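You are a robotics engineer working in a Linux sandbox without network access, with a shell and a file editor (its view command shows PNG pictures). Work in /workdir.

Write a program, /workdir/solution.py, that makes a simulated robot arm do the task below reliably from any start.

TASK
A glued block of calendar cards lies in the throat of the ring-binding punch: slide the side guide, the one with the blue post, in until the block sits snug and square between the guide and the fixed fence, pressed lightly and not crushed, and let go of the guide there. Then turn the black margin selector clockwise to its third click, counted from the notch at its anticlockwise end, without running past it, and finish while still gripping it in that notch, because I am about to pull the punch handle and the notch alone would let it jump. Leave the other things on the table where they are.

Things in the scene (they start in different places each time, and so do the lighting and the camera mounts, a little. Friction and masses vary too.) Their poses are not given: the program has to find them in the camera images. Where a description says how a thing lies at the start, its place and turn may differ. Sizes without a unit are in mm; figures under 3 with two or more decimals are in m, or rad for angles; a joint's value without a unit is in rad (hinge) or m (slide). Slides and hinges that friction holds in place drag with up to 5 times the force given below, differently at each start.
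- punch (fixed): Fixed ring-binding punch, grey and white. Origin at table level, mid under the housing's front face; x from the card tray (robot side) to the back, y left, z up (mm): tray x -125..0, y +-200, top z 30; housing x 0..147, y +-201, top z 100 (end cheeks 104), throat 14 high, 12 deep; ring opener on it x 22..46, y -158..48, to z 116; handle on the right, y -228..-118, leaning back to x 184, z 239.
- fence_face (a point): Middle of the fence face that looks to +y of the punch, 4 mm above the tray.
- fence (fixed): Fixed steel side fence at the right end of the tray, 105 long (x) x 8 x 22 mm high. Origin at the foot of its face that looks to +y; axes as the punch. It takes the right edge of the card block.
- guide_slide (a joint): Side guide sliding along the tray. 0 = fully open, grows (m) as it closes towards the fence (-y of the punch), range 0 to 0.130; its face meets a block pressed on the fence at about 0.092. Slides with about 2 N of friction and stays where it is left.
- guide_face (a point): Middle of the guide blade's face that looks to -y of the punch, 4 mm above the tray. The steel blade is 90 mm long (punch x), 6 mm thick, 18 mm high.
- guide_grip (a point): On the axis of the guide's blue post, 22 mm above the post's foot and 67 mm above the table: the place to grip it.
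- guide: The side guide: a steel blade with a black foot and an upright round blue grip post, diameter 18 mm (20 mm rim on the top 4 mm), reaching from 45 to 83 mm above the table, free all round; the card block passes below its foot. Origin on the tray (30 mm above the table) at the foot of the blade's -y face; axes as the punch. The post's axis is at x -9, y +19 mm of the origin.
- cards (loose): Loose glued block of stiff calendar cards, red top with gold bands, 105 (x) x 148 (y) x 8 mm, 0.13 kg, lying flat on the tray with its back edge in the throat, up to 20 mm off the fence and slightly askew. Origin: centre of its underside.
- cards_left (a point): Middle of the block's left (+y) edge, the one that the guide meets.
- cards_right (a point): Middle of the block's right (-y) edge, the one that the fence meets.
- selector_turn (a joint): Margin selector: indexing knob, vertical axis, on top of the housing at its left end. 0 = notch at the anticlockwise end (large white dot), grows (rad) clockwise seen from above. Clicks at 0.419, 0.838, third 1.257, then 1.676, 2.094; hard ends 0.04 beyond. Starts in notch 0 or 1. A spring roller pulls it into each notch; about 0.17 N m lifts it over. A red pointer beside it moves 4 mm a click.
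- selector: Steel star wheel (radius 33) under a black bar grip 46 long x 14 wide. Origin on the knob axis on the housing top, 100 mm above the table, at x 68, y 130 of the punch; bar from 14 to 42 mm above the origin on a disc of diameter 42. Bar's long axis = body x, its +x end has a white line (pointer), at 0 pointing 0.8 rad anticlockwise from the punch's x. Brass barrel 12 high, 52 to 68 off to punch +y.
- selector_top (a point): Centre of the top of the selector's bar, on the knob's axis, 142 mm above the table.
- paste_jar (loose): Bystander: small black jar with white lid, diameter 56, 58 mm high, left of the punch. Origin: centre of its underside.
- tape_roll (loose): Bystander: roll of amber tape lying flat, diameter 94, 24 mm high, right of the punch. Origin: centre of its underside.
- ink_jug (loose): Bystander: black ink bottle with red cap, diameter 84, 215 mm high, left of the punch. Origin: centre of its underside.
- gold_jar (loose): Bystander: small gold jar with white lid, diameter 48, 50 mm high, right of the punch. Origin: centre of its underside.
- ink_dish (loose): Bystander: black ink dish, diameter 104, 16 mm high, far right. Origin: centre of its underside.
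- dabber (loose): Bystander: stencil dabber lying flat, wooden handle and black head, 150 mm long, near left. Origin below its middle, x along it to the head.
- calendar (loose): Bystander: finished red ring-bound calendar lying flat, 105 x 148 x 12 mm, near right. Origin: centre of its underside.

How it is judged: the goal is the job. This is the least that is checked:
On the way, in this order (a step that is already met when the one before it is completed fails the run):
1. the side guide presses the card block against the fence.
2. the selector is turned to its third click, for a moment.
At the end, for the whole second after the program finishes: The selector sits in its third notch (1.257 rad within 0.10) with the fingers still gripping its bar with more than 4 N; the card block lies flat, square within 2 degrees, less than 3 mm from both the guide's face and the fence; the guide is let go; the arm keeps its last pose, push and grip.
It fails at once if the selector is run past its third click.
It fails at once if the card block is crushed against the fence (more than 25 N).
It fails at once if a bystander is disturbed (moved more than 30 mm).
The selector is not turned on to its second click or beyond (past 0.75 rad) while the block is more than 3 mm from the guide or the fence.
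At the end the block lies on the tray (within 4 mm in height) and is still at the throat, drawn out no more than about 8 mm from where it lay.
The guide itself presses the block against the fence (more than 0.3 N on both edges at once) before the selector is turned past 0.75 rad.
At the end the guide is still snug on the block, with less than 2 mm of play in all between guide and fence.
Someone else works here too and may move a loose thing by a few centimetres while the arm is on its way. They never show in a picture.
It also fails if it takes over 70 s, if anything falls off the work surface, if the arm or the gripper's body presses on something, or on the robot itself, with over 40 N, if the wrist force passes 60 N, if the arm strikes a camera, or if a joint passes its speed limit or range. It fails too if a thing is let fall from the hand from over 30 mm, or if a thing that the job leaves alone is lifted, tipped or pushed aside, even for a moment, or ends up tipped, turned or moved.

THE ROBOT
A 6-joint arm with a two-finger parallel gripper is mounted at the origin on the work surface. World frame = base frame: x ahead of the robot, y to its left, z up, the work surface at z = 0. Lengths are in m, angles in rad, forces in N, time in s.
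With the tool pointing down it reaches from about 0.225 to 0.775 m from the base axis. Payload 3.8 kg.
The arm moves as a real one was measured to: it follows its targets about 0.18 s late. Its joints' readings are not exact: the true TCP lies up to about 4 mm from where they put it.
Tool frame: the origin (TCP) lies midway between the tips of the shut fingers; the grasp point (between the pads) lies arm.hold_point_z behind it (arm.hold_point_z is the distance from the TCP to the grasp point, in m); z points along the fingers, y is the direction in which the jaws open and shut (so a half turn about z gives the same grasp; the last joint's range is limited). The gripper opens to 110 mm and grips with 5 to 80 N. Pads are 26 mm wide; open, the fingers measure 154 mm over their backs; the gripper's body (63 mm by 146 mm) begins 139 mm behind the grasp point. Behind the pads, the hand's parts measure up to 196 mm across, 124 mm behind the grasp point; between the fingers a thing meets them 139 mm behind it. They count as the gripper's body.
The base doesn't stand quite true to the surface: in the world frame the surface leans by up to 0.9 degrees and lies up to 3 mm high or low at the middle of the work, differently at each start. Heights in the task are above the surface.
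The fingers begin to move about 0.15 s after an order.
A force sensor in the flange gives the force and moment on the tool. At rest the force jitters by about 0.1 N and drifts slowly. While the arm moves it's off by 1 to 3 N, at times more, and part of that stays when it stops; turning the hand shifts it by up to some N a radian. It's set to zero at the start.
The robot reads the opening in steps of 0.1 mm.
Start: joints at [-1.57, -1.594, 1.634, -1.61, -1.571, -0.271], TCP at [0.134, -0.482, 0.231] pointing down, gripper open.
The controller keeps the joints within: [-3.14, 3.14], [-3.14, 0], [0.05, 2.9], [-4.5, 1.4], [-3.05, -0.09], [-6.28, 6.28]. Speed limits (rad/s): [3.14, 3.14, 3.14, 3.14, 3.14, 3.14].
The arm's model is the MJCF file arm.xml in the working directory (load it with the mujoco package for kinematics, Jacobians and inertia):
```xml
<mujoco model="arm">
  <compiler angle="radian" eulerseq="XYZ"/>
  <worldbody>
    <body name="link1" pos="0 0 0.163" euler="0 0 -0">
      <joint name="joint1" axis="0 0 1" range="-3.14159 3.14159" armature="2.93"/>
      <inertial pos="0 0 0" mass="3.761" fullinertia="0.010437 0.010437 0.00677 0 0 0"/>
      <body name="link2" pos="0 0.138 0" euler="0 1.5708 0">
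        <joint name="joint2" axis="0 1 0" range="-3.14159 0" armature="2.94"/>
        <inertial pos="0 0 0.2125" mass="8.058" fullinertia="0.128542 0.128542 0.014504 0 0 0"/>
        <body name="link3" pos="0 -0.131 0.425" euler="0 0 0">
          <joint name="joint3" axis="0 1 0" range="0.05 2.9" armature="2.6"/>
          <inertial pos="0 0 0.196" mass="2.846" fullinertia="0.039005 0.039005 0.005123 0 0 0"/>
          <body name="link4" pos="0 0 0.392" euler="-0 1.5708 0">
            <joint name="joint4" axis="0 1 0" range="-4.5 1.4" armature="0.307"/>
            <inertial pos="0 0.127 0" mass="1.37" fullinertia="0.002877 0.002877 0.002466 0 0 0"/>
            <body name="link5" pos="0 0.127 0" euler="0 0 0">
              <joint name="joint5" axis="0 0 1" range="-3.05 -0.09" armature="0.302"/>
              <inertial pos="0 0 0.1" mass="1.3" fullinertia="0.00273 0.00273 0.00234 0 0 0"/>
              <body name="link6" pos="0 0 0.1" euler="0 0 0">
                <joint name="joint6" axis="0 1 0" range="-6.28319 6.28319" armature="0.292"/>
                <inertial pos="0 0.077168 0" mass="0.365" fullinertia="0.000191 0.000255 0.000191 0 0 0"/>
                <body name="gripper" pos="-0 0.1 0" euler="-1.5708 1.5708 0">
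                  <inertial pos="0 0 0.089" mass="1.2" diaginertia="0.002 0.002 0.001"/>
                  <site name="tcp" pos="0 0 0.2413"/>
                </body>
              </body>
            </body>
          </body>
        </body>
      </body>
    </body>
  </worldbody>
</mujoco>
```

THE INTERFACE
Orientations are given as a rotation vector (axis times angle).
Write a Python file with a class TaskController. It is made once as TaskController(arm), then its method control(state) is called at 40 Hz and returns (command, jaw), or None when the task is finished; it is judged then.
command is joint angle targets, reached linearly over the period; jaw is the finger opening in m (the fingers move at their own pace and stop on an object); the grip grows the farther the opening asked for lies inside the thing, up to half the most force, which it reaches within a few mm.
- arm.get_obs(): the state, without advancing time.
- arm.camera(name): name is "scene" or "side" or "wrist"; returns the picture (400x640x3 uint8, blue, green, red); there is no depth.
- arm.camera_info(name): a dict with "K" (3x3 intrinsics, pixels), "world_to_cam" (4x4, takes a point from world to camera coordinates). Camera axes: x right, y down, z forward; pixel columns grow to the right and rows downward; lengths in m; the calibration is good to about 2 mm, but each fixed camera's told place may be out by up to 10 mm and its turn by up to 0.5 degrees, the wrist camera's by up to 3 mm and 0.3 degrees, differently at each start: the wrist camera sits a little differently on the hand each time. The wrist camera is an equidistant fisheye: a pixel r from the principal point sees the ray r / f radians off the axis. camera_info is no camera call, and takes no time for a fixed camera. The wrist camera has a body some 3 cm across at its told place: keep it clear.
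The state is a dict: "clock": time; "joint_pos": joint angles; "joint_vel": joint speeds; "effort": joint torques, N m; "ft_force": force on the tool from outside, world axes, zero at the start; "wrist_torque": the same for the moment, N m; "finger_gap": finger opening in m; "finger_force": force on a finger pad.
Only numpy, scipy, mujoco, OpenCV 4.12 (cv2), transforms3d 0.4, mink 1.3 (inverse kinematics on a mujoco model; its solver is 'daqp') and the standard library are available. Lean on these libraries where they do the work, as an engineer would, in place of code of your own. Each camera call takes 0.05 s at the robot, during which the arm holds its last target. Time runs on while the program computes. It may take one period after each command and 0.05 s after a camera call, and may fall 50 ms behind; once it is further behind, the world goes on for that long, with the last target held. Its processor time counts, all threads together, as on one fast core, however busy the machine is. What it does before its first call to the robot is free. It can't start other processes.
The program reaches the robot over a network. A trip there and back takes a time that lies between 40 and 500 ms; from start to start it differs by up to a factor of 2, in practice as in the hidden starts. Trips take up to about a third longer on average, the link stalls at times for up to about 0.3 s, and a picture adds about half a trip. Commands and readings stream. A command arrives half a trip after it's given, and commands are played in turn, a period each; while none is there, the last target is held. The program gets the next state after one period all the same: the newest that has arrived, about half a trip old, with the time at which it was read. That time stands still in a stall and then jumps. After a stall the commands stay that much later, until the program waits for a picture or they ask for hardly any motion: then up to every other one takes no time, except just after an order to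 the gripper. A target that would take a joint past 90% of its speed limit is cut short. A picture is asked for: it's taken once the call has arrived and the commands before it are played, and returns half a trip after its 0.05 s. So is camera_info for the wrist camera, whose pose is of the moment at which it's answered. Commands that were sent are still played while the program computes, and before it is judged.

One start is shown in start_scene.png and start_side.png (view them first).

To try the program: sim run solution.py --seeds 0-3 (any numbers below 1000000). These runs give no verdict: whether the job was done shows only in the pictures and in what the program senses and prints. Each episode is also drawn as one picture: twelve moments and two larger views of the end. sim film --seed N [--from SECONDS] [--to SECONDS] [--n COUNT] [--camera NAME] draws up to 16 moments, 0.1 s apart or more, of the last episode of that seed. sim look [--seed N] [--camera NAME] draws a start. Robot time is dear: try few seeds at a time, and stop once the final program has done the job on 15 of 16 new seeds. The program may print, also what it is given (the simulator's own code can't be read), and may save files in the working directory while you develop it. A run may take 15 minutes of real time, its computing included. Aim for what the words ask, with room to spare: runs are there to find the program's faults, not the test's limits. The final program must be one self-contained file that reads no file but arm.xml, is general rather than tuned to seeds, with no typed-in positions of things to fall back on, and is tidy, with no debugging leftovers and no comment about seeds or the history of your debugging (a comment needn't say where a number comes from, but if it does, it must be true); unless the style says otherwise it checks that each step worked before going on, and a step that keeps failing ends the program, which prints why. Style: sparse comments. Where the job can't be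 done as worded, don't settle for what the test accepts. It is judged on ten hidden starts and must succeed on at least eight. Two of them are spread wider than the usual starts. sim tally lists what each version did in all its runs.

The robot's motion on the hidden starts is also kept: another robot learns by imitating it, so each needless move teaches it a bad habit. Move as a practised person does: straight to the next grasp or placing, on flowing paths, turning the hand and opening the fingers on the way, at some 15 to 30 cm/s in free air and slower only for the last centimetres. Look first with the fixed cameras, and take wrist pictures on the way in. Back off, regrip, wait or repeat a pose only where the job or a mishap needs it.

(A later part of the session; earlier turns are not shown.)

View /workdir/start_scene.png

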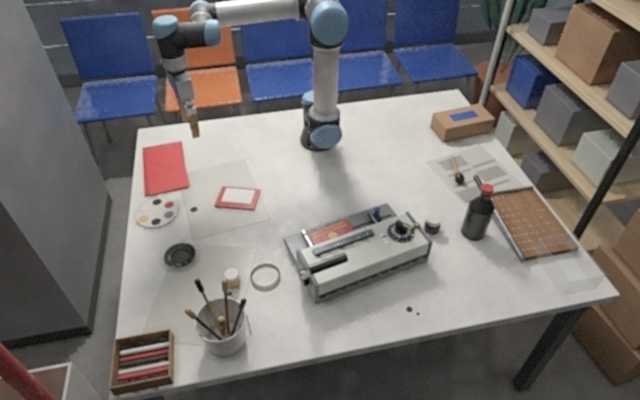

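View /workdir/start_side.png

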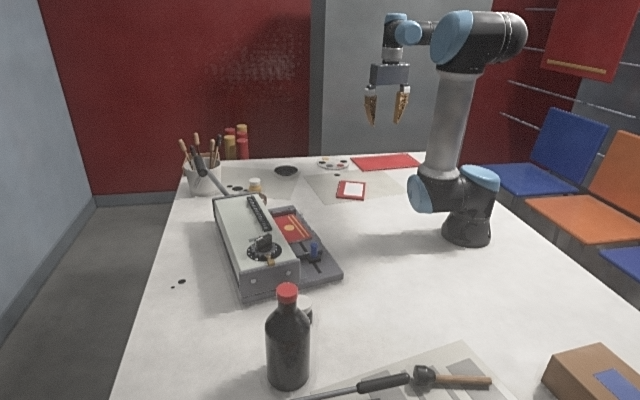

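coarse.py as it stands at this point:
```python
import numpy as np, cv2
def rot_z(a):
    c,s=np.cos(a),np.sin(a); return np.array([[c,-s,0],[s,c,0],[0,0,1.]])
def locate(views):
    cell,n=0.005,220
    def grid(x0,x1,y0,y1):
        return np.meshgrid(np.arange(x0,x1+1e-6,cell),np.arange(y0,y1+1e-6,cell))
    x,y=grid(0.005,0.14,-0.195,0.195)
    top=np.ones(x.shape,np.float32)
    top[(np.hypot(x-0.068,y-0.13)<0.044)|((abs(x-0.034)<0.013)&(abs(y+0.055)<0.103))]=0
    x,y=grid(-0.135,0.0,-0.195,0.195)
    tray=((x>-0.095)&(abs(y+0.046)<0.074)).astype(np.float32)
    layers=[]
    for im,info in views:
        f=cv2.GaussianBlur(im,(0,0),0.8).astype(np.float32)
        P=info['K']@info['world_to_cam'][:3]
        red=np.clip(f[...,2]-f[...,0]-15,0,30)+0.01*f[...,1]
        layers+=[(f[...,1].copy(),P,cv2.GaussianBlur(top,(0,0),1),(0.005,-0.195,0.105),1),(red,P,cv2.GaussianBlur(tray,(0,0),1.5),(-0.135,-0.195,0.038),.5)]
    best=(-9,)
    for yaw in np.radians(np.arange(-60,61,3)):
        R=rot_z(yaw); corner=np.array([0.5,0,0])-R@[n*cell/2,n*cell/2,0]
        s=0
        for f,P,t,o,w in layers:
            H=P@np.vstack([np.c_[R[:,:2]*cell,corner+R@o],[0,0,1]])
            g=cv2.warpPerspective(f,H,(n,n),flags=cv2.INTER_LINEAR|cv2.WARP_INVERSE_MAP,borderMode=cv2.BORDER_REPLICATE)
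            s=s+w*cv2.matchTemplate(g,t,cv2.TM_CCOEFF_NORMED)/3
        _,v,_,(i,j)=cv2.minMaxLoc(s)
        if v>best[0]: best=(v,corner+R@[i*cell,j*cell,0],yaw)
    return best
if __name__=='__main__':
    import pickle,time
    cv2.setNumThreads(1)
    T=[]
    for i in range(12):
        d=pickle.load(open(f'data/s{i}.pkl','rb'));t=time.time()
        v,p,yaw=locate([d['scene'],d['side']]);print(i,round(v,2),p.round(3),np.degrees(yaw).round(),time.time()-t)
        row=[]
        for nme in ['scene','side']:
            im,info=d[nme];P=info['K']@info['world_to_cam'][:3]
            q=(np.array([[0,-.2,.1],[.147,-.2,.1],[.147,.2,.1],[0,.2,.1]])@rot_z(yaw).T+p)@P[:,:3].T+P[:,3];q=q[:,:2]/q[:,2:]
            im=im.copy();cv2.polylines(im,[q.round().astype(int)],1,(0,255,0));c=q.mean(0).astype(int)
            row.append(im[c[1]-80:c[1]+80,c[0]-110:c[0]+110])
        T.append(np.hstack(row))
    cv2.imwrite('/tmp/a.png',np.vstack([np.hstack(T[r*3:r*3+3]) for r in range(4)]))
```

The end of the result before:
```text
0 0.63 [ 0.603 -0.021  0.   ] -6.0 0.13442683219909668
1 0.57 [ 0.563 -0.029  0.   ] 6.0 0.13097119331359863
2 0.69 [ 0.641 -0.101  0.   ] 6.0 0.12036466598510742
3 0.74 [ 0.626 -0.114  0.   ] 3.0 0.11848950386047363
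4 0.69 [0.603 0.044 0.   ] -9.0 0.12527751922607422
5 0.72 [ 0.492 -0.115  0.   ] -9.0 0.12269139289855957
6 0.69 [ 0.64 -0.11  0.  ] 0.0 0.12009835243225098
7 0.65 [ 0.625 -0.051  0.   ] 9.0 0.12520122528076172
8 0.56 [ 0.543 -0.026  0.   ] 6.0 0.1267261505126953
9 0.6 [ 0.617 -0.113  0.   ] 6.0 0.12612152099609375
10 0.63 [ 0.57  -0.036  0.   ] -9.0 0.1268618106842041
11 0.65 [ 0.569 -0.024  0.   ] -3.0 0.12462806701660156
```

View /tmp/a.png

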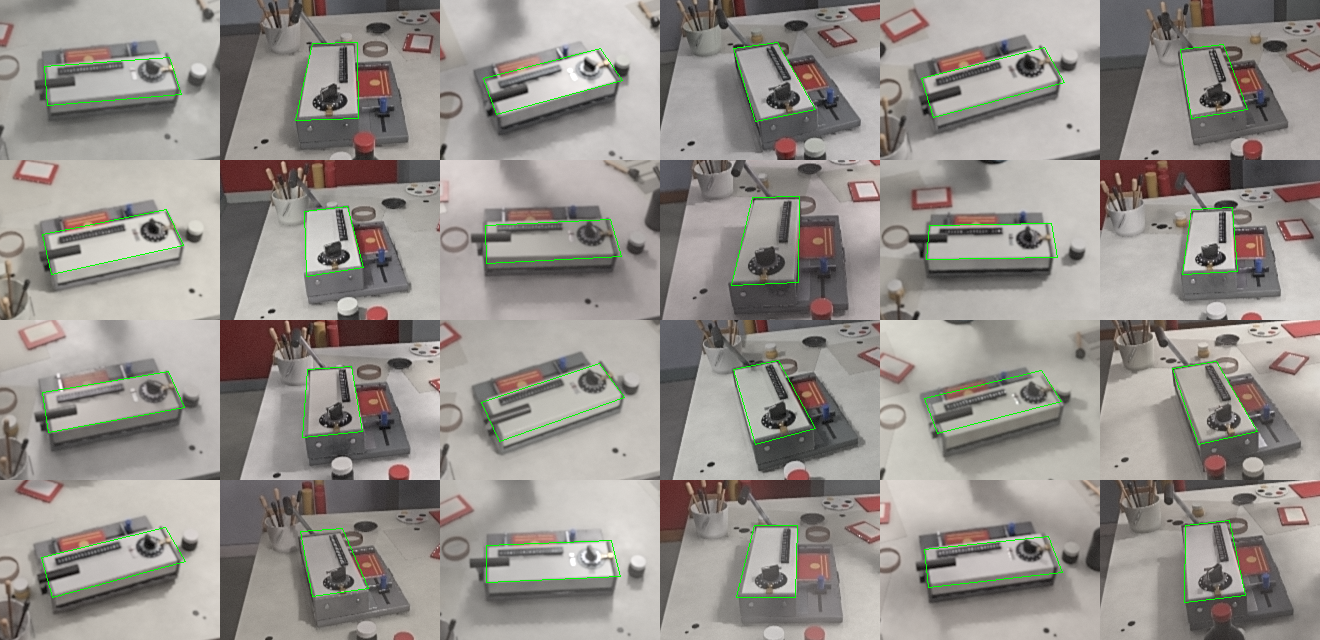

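```bash
cd /workdir; sed '/^if __name__/,$d' coarse.py > probe1.py; cat >> probe1.py <<'E'
import mujoco, pickle
from scipy.spatial.transform import Rotation as Rot
DOWN=np.diag([-1.,1,-1])
class TaskController:
    def __init__(s,arm):
        s.arm=arm; s.m=mujoco.MjModel.from_xml_path('arm.xml'); s.d=mujoco.MjData(s.m); s.g=s.run(); s.jaw=0.11; s.log=[]
    def fk(s,q):
        s.d.qpos[:]=q; mujoco.mj_kinematics(s.m,s.d); mujoco.mj_comPos(s.m,s.d)
        return s.d.site_xpos[0].copy(), s.d.site_xmat[0].reshape(3,3).copy()
    def ik(s,p,R):
        J=np.zeros((6,6))
        for _ in range(3):
            a,B=s.fk(s.q); mujoco.mj_jacSite(s.m,s.d,J[:3],J[3:],0)
            s.q=s.q+np.linalg.solve(J,np.r_[p-a,Rot.from_matrix(R@B.T).as_rotvec()])
    def control(s,st):
        s.st=st
        try: next(s.g)
        except StopIteration: return None
        s.log.append((st,s.q.copy(),s.jaw))
        return s.q,s.jaw
    def move(s,p,R,T):
        a,B=s.fk(s.q); w=Rot.from_matrix(R@B.T).as_rotvec(); n=int(T*40)
        for i in range(1,n+1):
            u=i/n;u=u**3*(10-15*u+6*u*u)
            s.ik(a+(p-a)*u,Rot.from_rotvec(w*u).as_matrix()@B); yield
    def run(s):
        a=s.arm; s.q=s.st['joint_pos'].copy()
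        d={n:(a.camera(n),a.camera_info(n)) for n in ['scene','side','wrist']}
        v,p,yaw=locate([d['scene'],d['side']]); R=rot_z(yaw); d['coarse']=(p,yaw); d['w']=[]
        for o,dy,T,jaw in [((-.06,.12,.16),0,3.5,.11),((-.06,.03,.15),0,1,.05),((.068,.13,.19),0.6,1.5,.05),((.0,.0,.22),0,1.2,0.)]:
            s.jaw=jaw
            yield from s.move(p+R@o,rot_z(yaw+dy)@DOWN,T)
            for _ in range(20): yield
            d['w'].append((a.camera('wrist'),a.camera_info('wrist'),a.get_obs()))
        d['log']=s.log
        name='data/p1_%.5f.pkl'%d['scene'][1]['world_to_cam'][0][3]
        pickle.dump(d,open(name,'wb'));print(name)
E
time sim run probe1.py --seeds 0-3; i=0; for v in -0.02336 -0.04037 -0.01337 -0.00543; do mv data/p1_$v.pkl data/p$i.pkl; i=$((i+1)); done
python -c "
import pickle,cv2,numpy as np
D=[pickle.load(open(f'data/p{i}.pkl','rb')) for i in range(4)]
cv2.imwrite('/tmp/a.png',np.vstack([np.hstack([D[c]['w'][r][0] for c in range(3)]) for r in range(4)]))
cv2.imwrite('/tmp/b.png',cv2.resize(D[3]['w'][0][0],None,fx=3,fy=3,interpolation=cv2.INTER_CUBIC))
"
```

View /tmp/a.png

View /tmp/b.png

```text
seed 0: ran (11.68 s, 0.12 s of it while the program computed)
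  peaks (forces smoothed over 0.04 s; joint_speed as a share of its limit): {'wrist_N': 1.27, 'joint_speed': 0.32}
  printed:
    data/p1_-0.02336.pkl
seed 1: ran (12.08 s, 0.12 s of it while the program computed)
  peaks (forces smoothed over 0.04 s; joint_speed as a share of its limit): {'wrist_N': 0.84, 'joint_speed': 0.31}
  printed:
    data/p1_-0.04037.pkl
seed 2: ran (11.64 s, 0.12 s of it while the program computed)
  peaks (forces smoothed over 0.04 s; joint_speed as a share of its limit): {'wrist_N': 0.84, 'joint_speed': 0.27}
  printed:
    data/p1_-0.01337.pkl
seed 3: ran (11.91 s, 0.14 s of it while the program computed)
  peaks (forces smoothed over 0.04 s; joint_speed as a share of its limit): {'wrist_N': 1.41, 'joint_speed': 0.27}
  printed:
    data/p1_-0.00543.pkl
seed 0 drawn, picture: /workdir/pics/film_16_0.png
seed 1 drawn, picture: /workdir/pics/film_16_1.png
seed 2 drawn, picture: /workdir/pics/film_16_2.png
seed 3 drawn, picture: /workdir/pics/film_16_3.png
4 run

real	0m15.190s
user	0m0.027s
sys	0m0.008s
```

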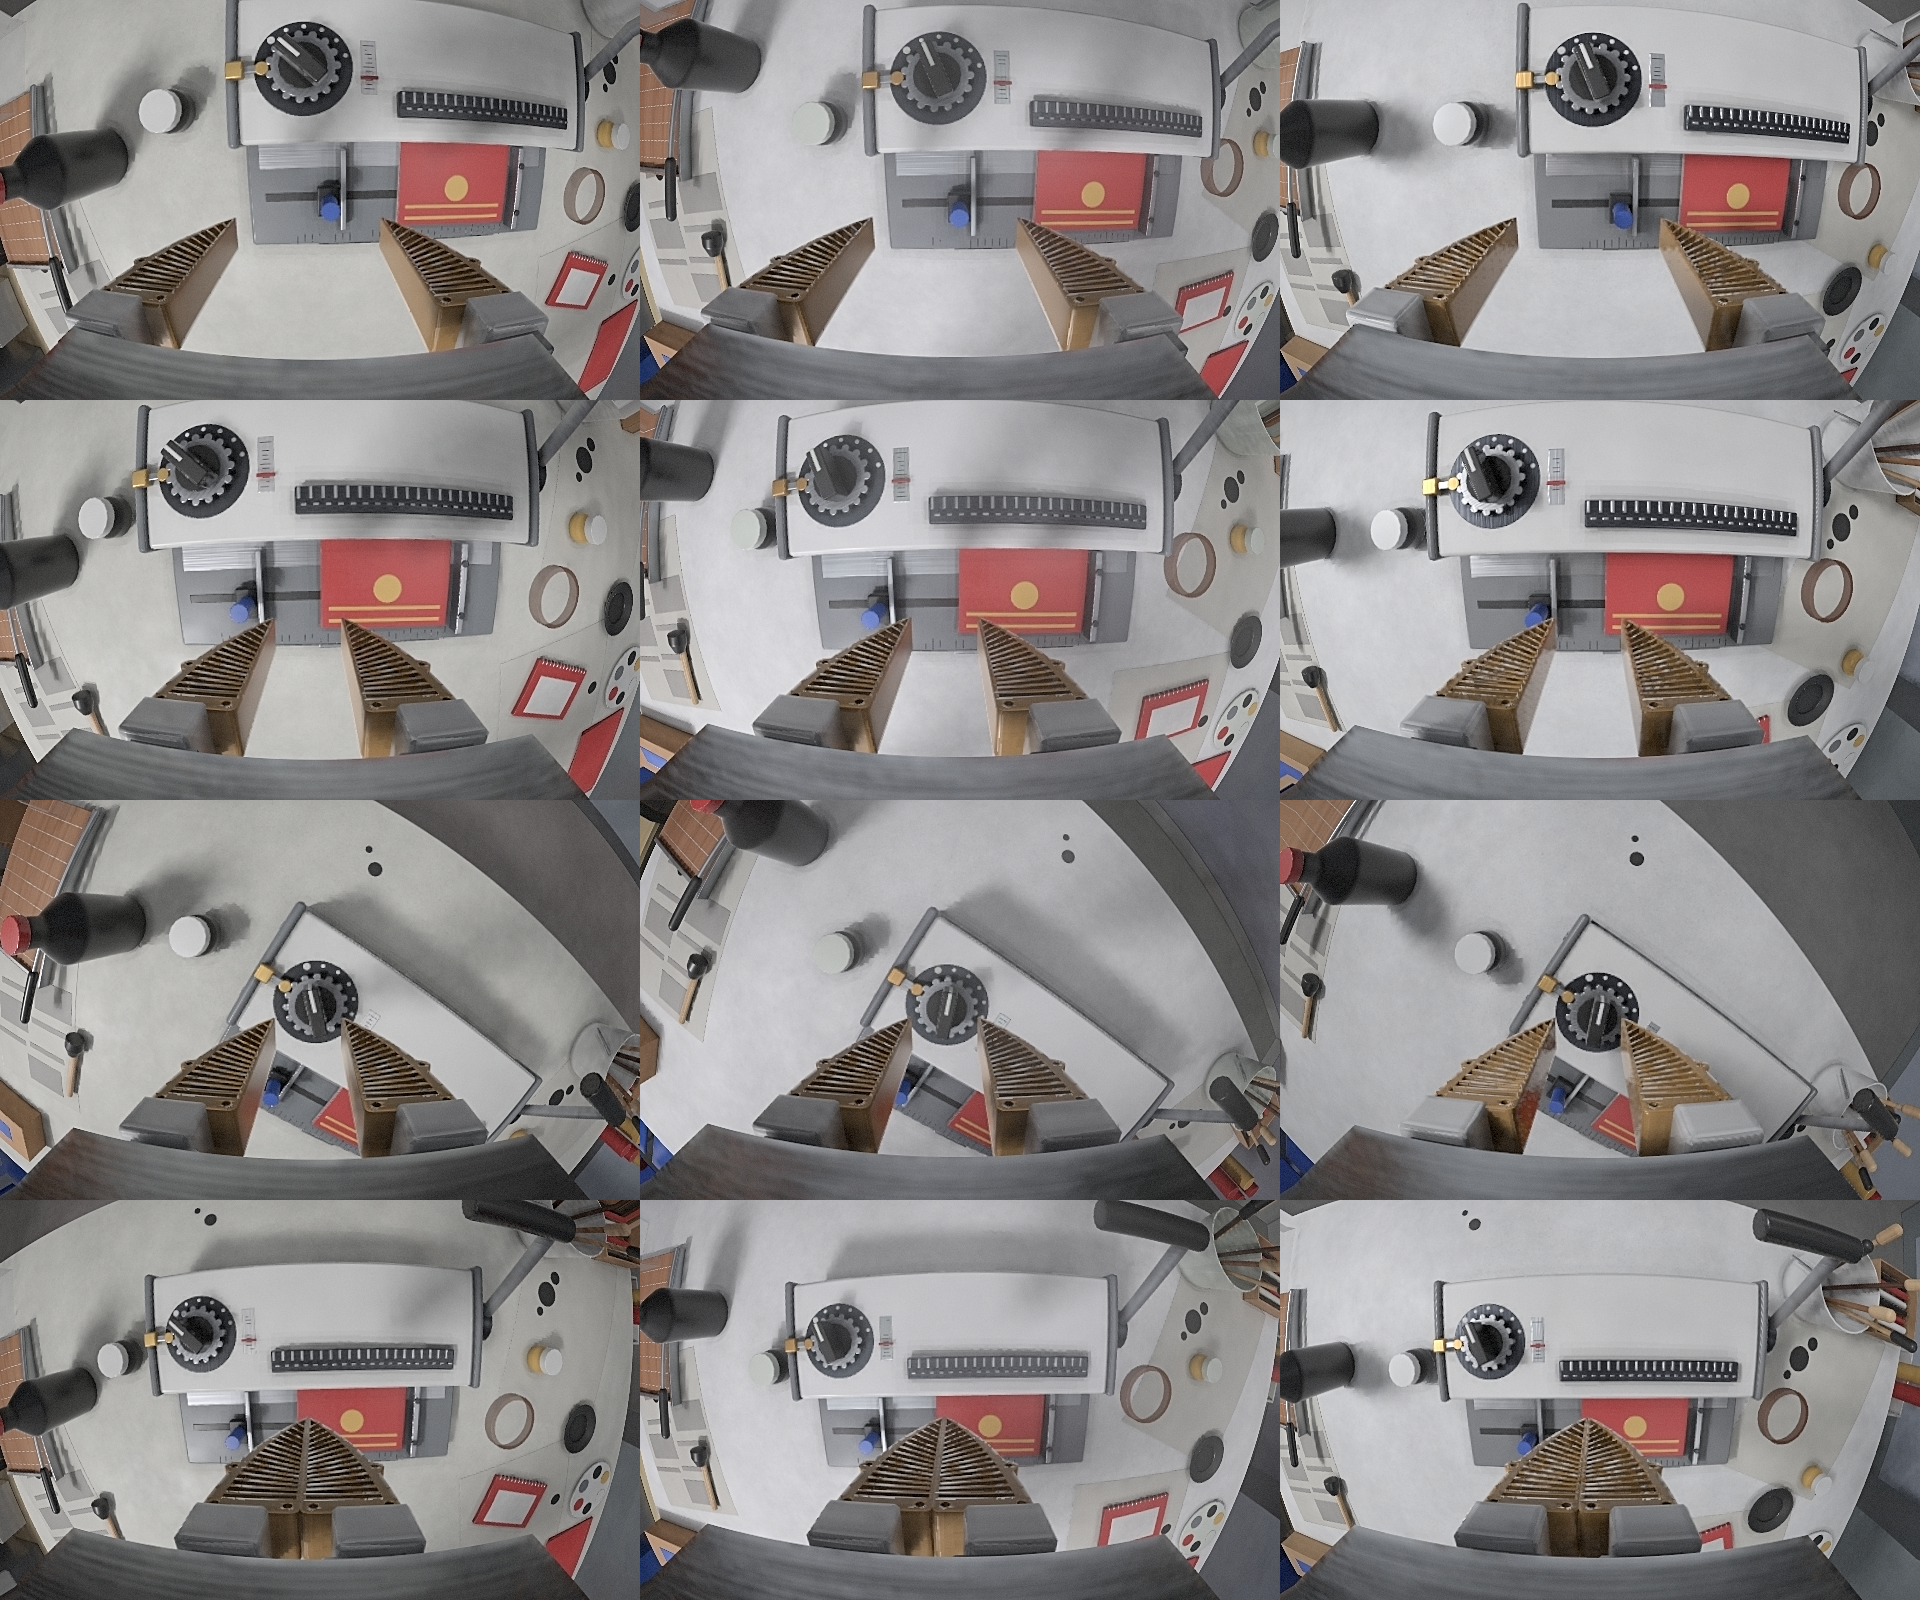

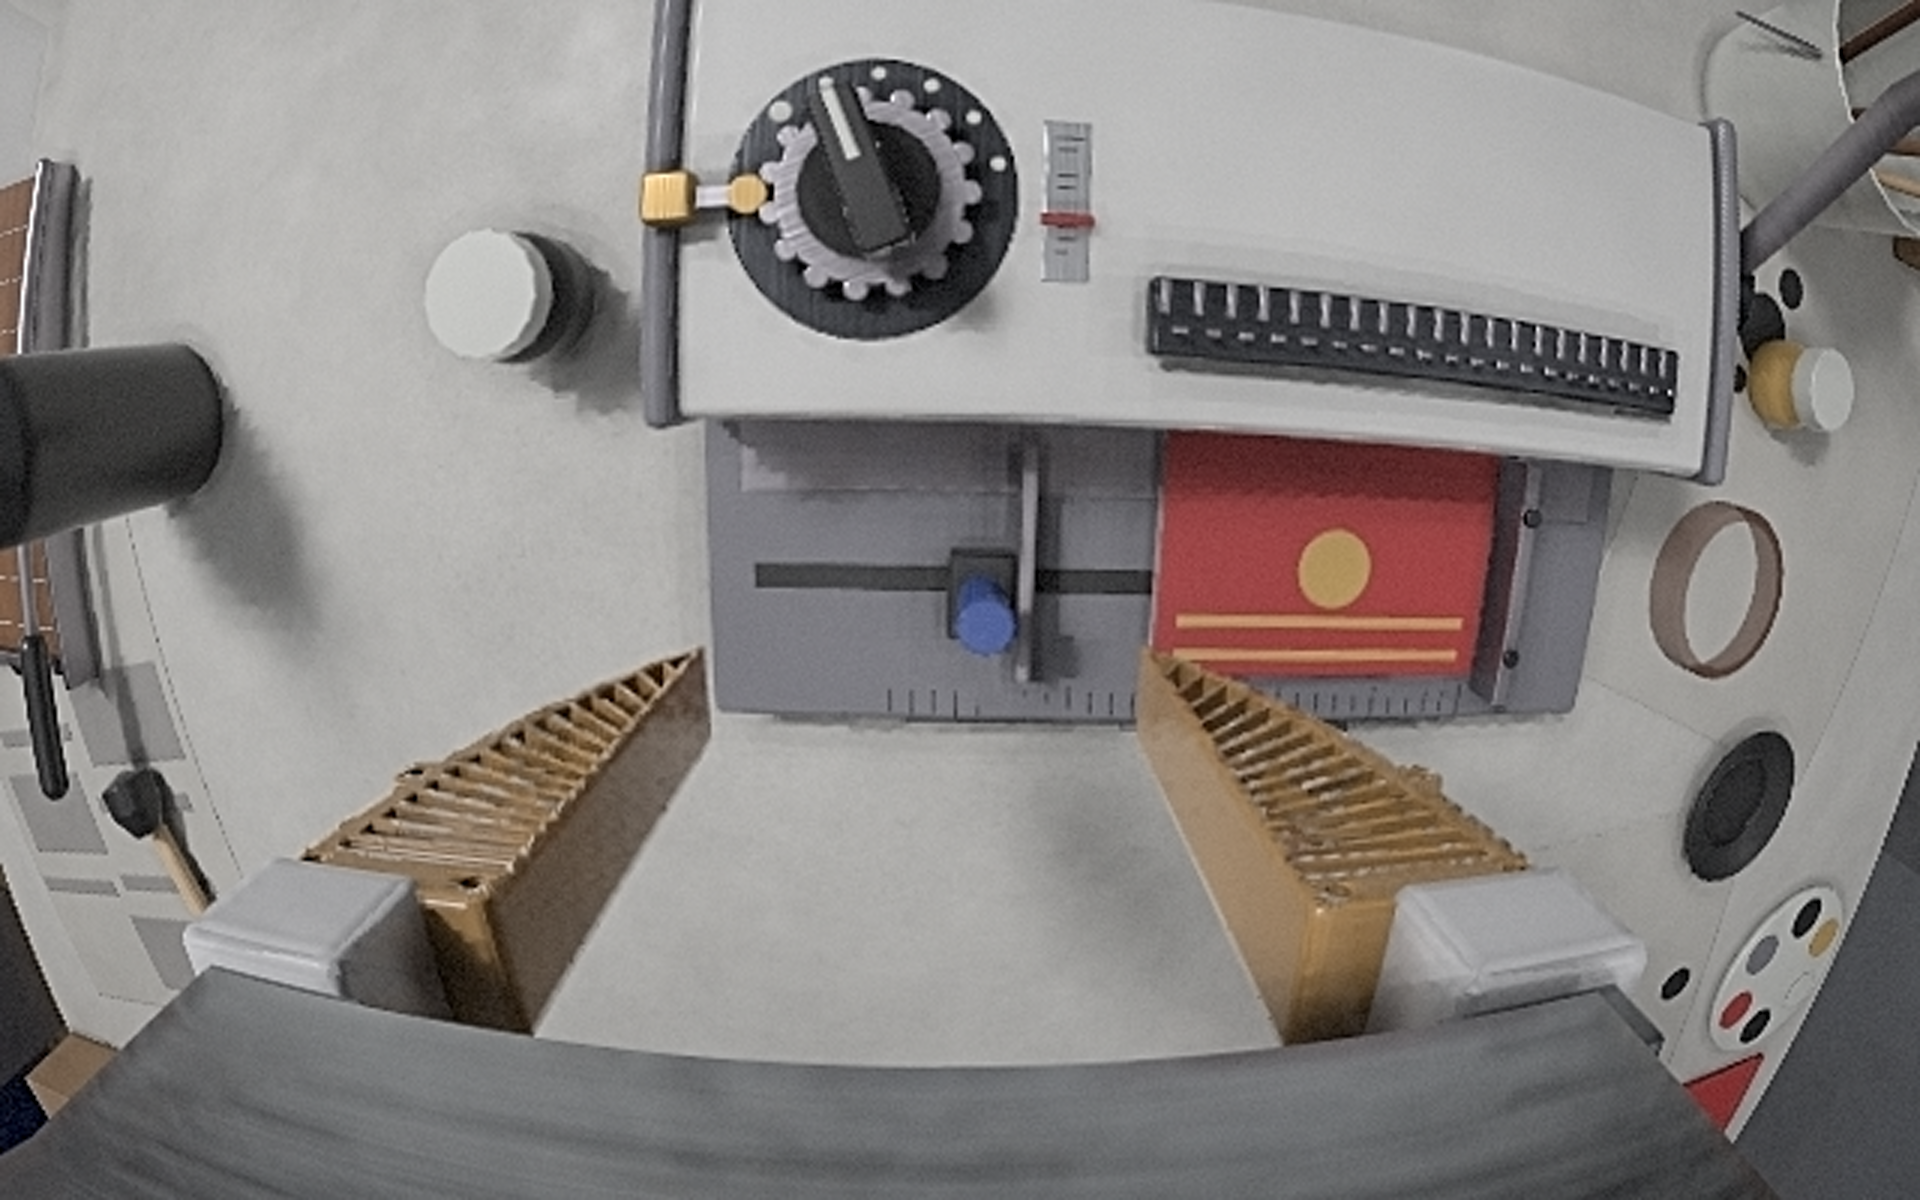

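```bash
cd /workdir; cat > fine.py <<'E'
import numpy as np, cv2, pickle
from scipy.optimize import least_squares
from scipy.spatial.transform import Rotation as Rot
from coarse import rot_z
def project(P,K,W):
    c=P@W[:3,:3].T+W[:3,3]; r=np.hypot(c[...,0],c[...,1])+1e-12
    return c[...,:2]*(K[0,0]*np.arctan2(r,c[...,2])/r)[...,None]+K[:2,2]
def frame(p,yaw):
    T=np.eye(4);T[:3,:3]=rot_z(yaw);T[:3,3]=p;return T
def sample(im,uv):
    return cv2.remap(im,uv.astype(np.float32),None,cv2.INTER_LINEAR)
def ortho(im,K,W,z,xr,yr,c):
    y,x=np.meshgrid(np.arange(yr[1],yr[0],-c),np.arange(xr[1],xr[0],-c))
    return cv2.remap(im,project(np.dstack([x,y,x*0+z]),K,W).astype(np.float32),None,cv2.INTER_CUBIC)
def line(a,b,n,k):
    return np.linspace(a,b,k)/1000,np.tile(n,(k,1))
def ring(c,r,a):
    n=np.c_[np.cos(a),np.sin(a),0*a]; return (np.array(c)+r*n)/1000,n
E=dict(dial=ring((68,130,101),44,np.radians(np.linspace(115,425,40))),
 front=line((0,-180,99),(0,180,99),(1,0,0),40),
 cl=line((5,192,101),(130,192,101),(0,-1,0),14),
 cr=line((5,-192,100),(130,-192,100),(0,1,0),14),
 tl=line((-120,200,30),(-20,200,30),(0,1,0),12),
 tf=line((-125,-190,30),(-125,190,30),(-1,0,0),30),
 tr=line((-120,-200,30),(-20,-200,30),(0,-1,0),12),
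 ob=line((46,-150,112),(46,40,112),(1,0,0),20),
 )
def edges(g,K,W,P,N,reach):
    s=np.arange(-reach,reach+1e-6,0.0004)
    v=sample(g,project(P[:,None]+N[:,None]*s[:,None],K,W))
    d=np.gradient(cv2.GaussianBlur(v,(9,1),1.5),axis=1)
    k=d.argmax(1); return s[k],d.max(1)
def delta(x):
    D=np.eye(4);D[:3,:3]=Rot.from_rotvec(x[3:]).as_matrix();D[:3,3]=x[:3];return D
def fit(im,K,W,T,use):
    g=im[...,1].astype(np.float32)
    P=np.vstack([E[k][0] for k in use]);N=np.vstack([E[k][1] for k in use]);x=np.zeros(6)
    for reach in (.025,.01,.004,.003):
        C=W@T@delta(x)
        s,w=edges(g,K,C,P,N,reach); uv=project(P+N*s[:,None],K,C)
        t=project(P+N*s[:,None]+np.cross(N,[0,0,.001]),K,C)-uv; n=np.c_[t[:,1],-t[:,0]]/np.hypot(*t.T)[:,None]
        f=lambda x:np.r_[((project(P,K,W@T@delta(x))-uv)*n).sum(1)*(w>2),x[2]/.004,x[3:5]/.008]
        x=least_squares(f,x,loss='cauchy',f_scale=reach*200,x_scale=.01).x
    return T@delta(x),x
if __name__=='__main__':
  np.set_printoptions(precision=1,suppress=True,linewidth=200)
  for i in range(4):
    d=pickle.load(open(f'data/p{i}.pkl','rb'))
    for j in range(4):
        im,info,st=d['w'][j];K,W=info['K'],info['world_to_cam']
        T,x=fit(im,K,W,frame(*d['coarse']),['dial','front','cl','cr','tl','tf','tr'])
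        print(i,j,x*1000,{k:round(float(np.median(edges(im[...,1].astype(np.float32),K,W@T,*E[k],.004)[0]))*1000,1) for k in E})
        if j==0 and i==3:
            O=[ortho(im,K,W@T,.1,(-.01,.16),(-.22,.22),.00025),ortho(im,K,W@T,.03,(-.14,.0),(-.22,.22),.00025)]
            for o,x1 in zip(O,(160,0)):
                for y in range(-200,201,20): cv2.line(o,((220-y)*4,0),((220-y)*4,999),(0,200,0));cv2.putText(o,str(y),((220-y)*4,12),0,.45,(0,0,255))
                for x in range(-140,161,20): cv2.line(o,(0,(x1-x)*4),(1999,(x1-x)*4),(0,200,0));cv2.putText(o,str(x),(0,(x1-x)*4),0,.45,(0,0,255))
            cv2.imwrite('/tmp/a.png',np.vstack(O))
E
python fine.py
```

View /tmp/a.png

```text
0 0 [ 4.8 -4.8 -0.5 16.9  6.6 24.3] {'dial': 0.0, 'front': 0.0, 'cl': 2.6, 'cr': 1.2, 'tl': -0.4, 'tf': 0.0, 'tr': 0.6, 'ob': 0.0}
0 1 [ 5.2 -4.7 -1.2  6.  12.5 23.5] {'dial': 0.4, 'front': 0.0, 'cl': 2.0, 'cr': 0.4, 'tl': 0.0, 'tf': 0.0, 'tr': 0.4, 'ob': 0.0}
0 2 [ 4.  -5.3 -2.  16.6  2.5 18.6] {'dial': 0.4, 'front': 0.8, 'cl': 1.8, 'cr': 0.0, 'tl': 0.0, 'tf': 0.4, 'tr': 0.2, 'ob': 1.0}
0 3 [ 5.4 -3.2 -1.9  5.7 10.4 25.3] {'dial': 0.4, 'front': 0.0, 'cl': 2.4, 'cr': 0.4, 'tl': 0.4, 'tf': -0.4, 'tr': 1.2, 'ob': 0.4}
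1 0 [-5.  -0.6 -5.7  3.2 17.1 17.1] {'dial': 0.4, 'front': 0.0, 'cl': 2.4, 'cr': 0.8, 'tl': -0.4, 'tf': -0.4, 'tr': 0.8, 'ob': 0.0}
1 1 [-4.8 -0.1 -6.4 -4.8 22.7 17.7] {'dial': 0.4, 'front': 0.0, 'cl': 2.4, 'cr': 0.4, 'tl': -0.2, 'tf': 0.0, 'tr': 0.6, 'ob': 0.4}
1 2 [-6.4 -0.7 -5.7  7.4 12.5 16.4] {'dial': 0.2, 'front': 0.0, 'cl': 2.4, 'cr': 0.0, 'tl': 1.0, 'tf': 0.0, 'tr': 0.2, 'ob': -0.8}
1 3 [-5.   0.8 -7.4 -8.5 25.3 18.4] {'dial': 0.4, 'front': -0.2, 'cl': 1.8, 'cr': 0.4, 'tl': 0.2, 'tf': -0.8, 'tr': 1.0, 'ob': 0.4}
2 0 [ -7.  -12.8  -4.9   9.4   1.3   3.5] {'dial': 0.4, 'front': 0.0, 'cl': 2.4, 'cr': 0.8, 'tl': -0.4, 'tf': -0.2, 'tr': 1.2, 'ob': 0.0}
2 1 [ -6.7 -12.7  -6.7  -1.9   8.1   2.6] {'dial': 0.8, 'front': 0.0, 'cl': 1.2, 'cr': 0.4, 'tl': 0.2, 'tf': 0.0, 'tr': 0.8, 'ob': 0.0}
2 2 [ -8.5 -13.4  -7.1   9.3  -4.9  -6.7] {'dial': 0.4, 'front': 0.0, 'cl': 0.8, 'cr': 0.0, 'tl': 1.0, 'tf': -0.8, 'tr': 0.8, 'ob': 2.0}
2 3 [ -5.8 -11.5  -7.7  -0.6   2.3   5.4] {'dial': 0.4, 'front': 0.0, 'cl': 2.0, 'cr': 0.4, 'tl': 0.0, 'tf': -0.4, 'tr': 2.0, 'ob': 0.0}
3 0 [  2.    8.9  -4.    4.4  -0.2 -24.5] {'dial': 0.4, 'front': 0.0, 'cl': 2.0, 'cr': 0.4, 'tl': -0.4, 'tf': 0.4, 'tr': 0.4, 'ob': 0.0}
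3 1 [  3.    9.5  -4.8  -5.    0.8 -25.4] {'dial': 0.8, 'front': 0.0, 'cl': 1.0, 'cr': 0.4, 'tl': 0.4, 'tf': -0.4, 'tr': 1.6, 'ob': 0.0}
3 2 [  1.9   9.6  -3.4   8.5  -6.2 -21.4] {'dial': 0.0, 'front': 0.4, 'cl': 2.4, 'cr': -0.4, 'tl': 0.2, 'tf': -0.2, 'tr': 0.0, 'ob': -0.8}
3 3 [  4.   11.   -5.6  -1.7  -7.3 -22.9] {'dial': 0.4, 'front': 0.0, 'cl': 2.0, 'cr': 0.0, 'tl': 0.0, 'tf': -0.4, 'tr': 2.8, 'ob': 0.0}
```

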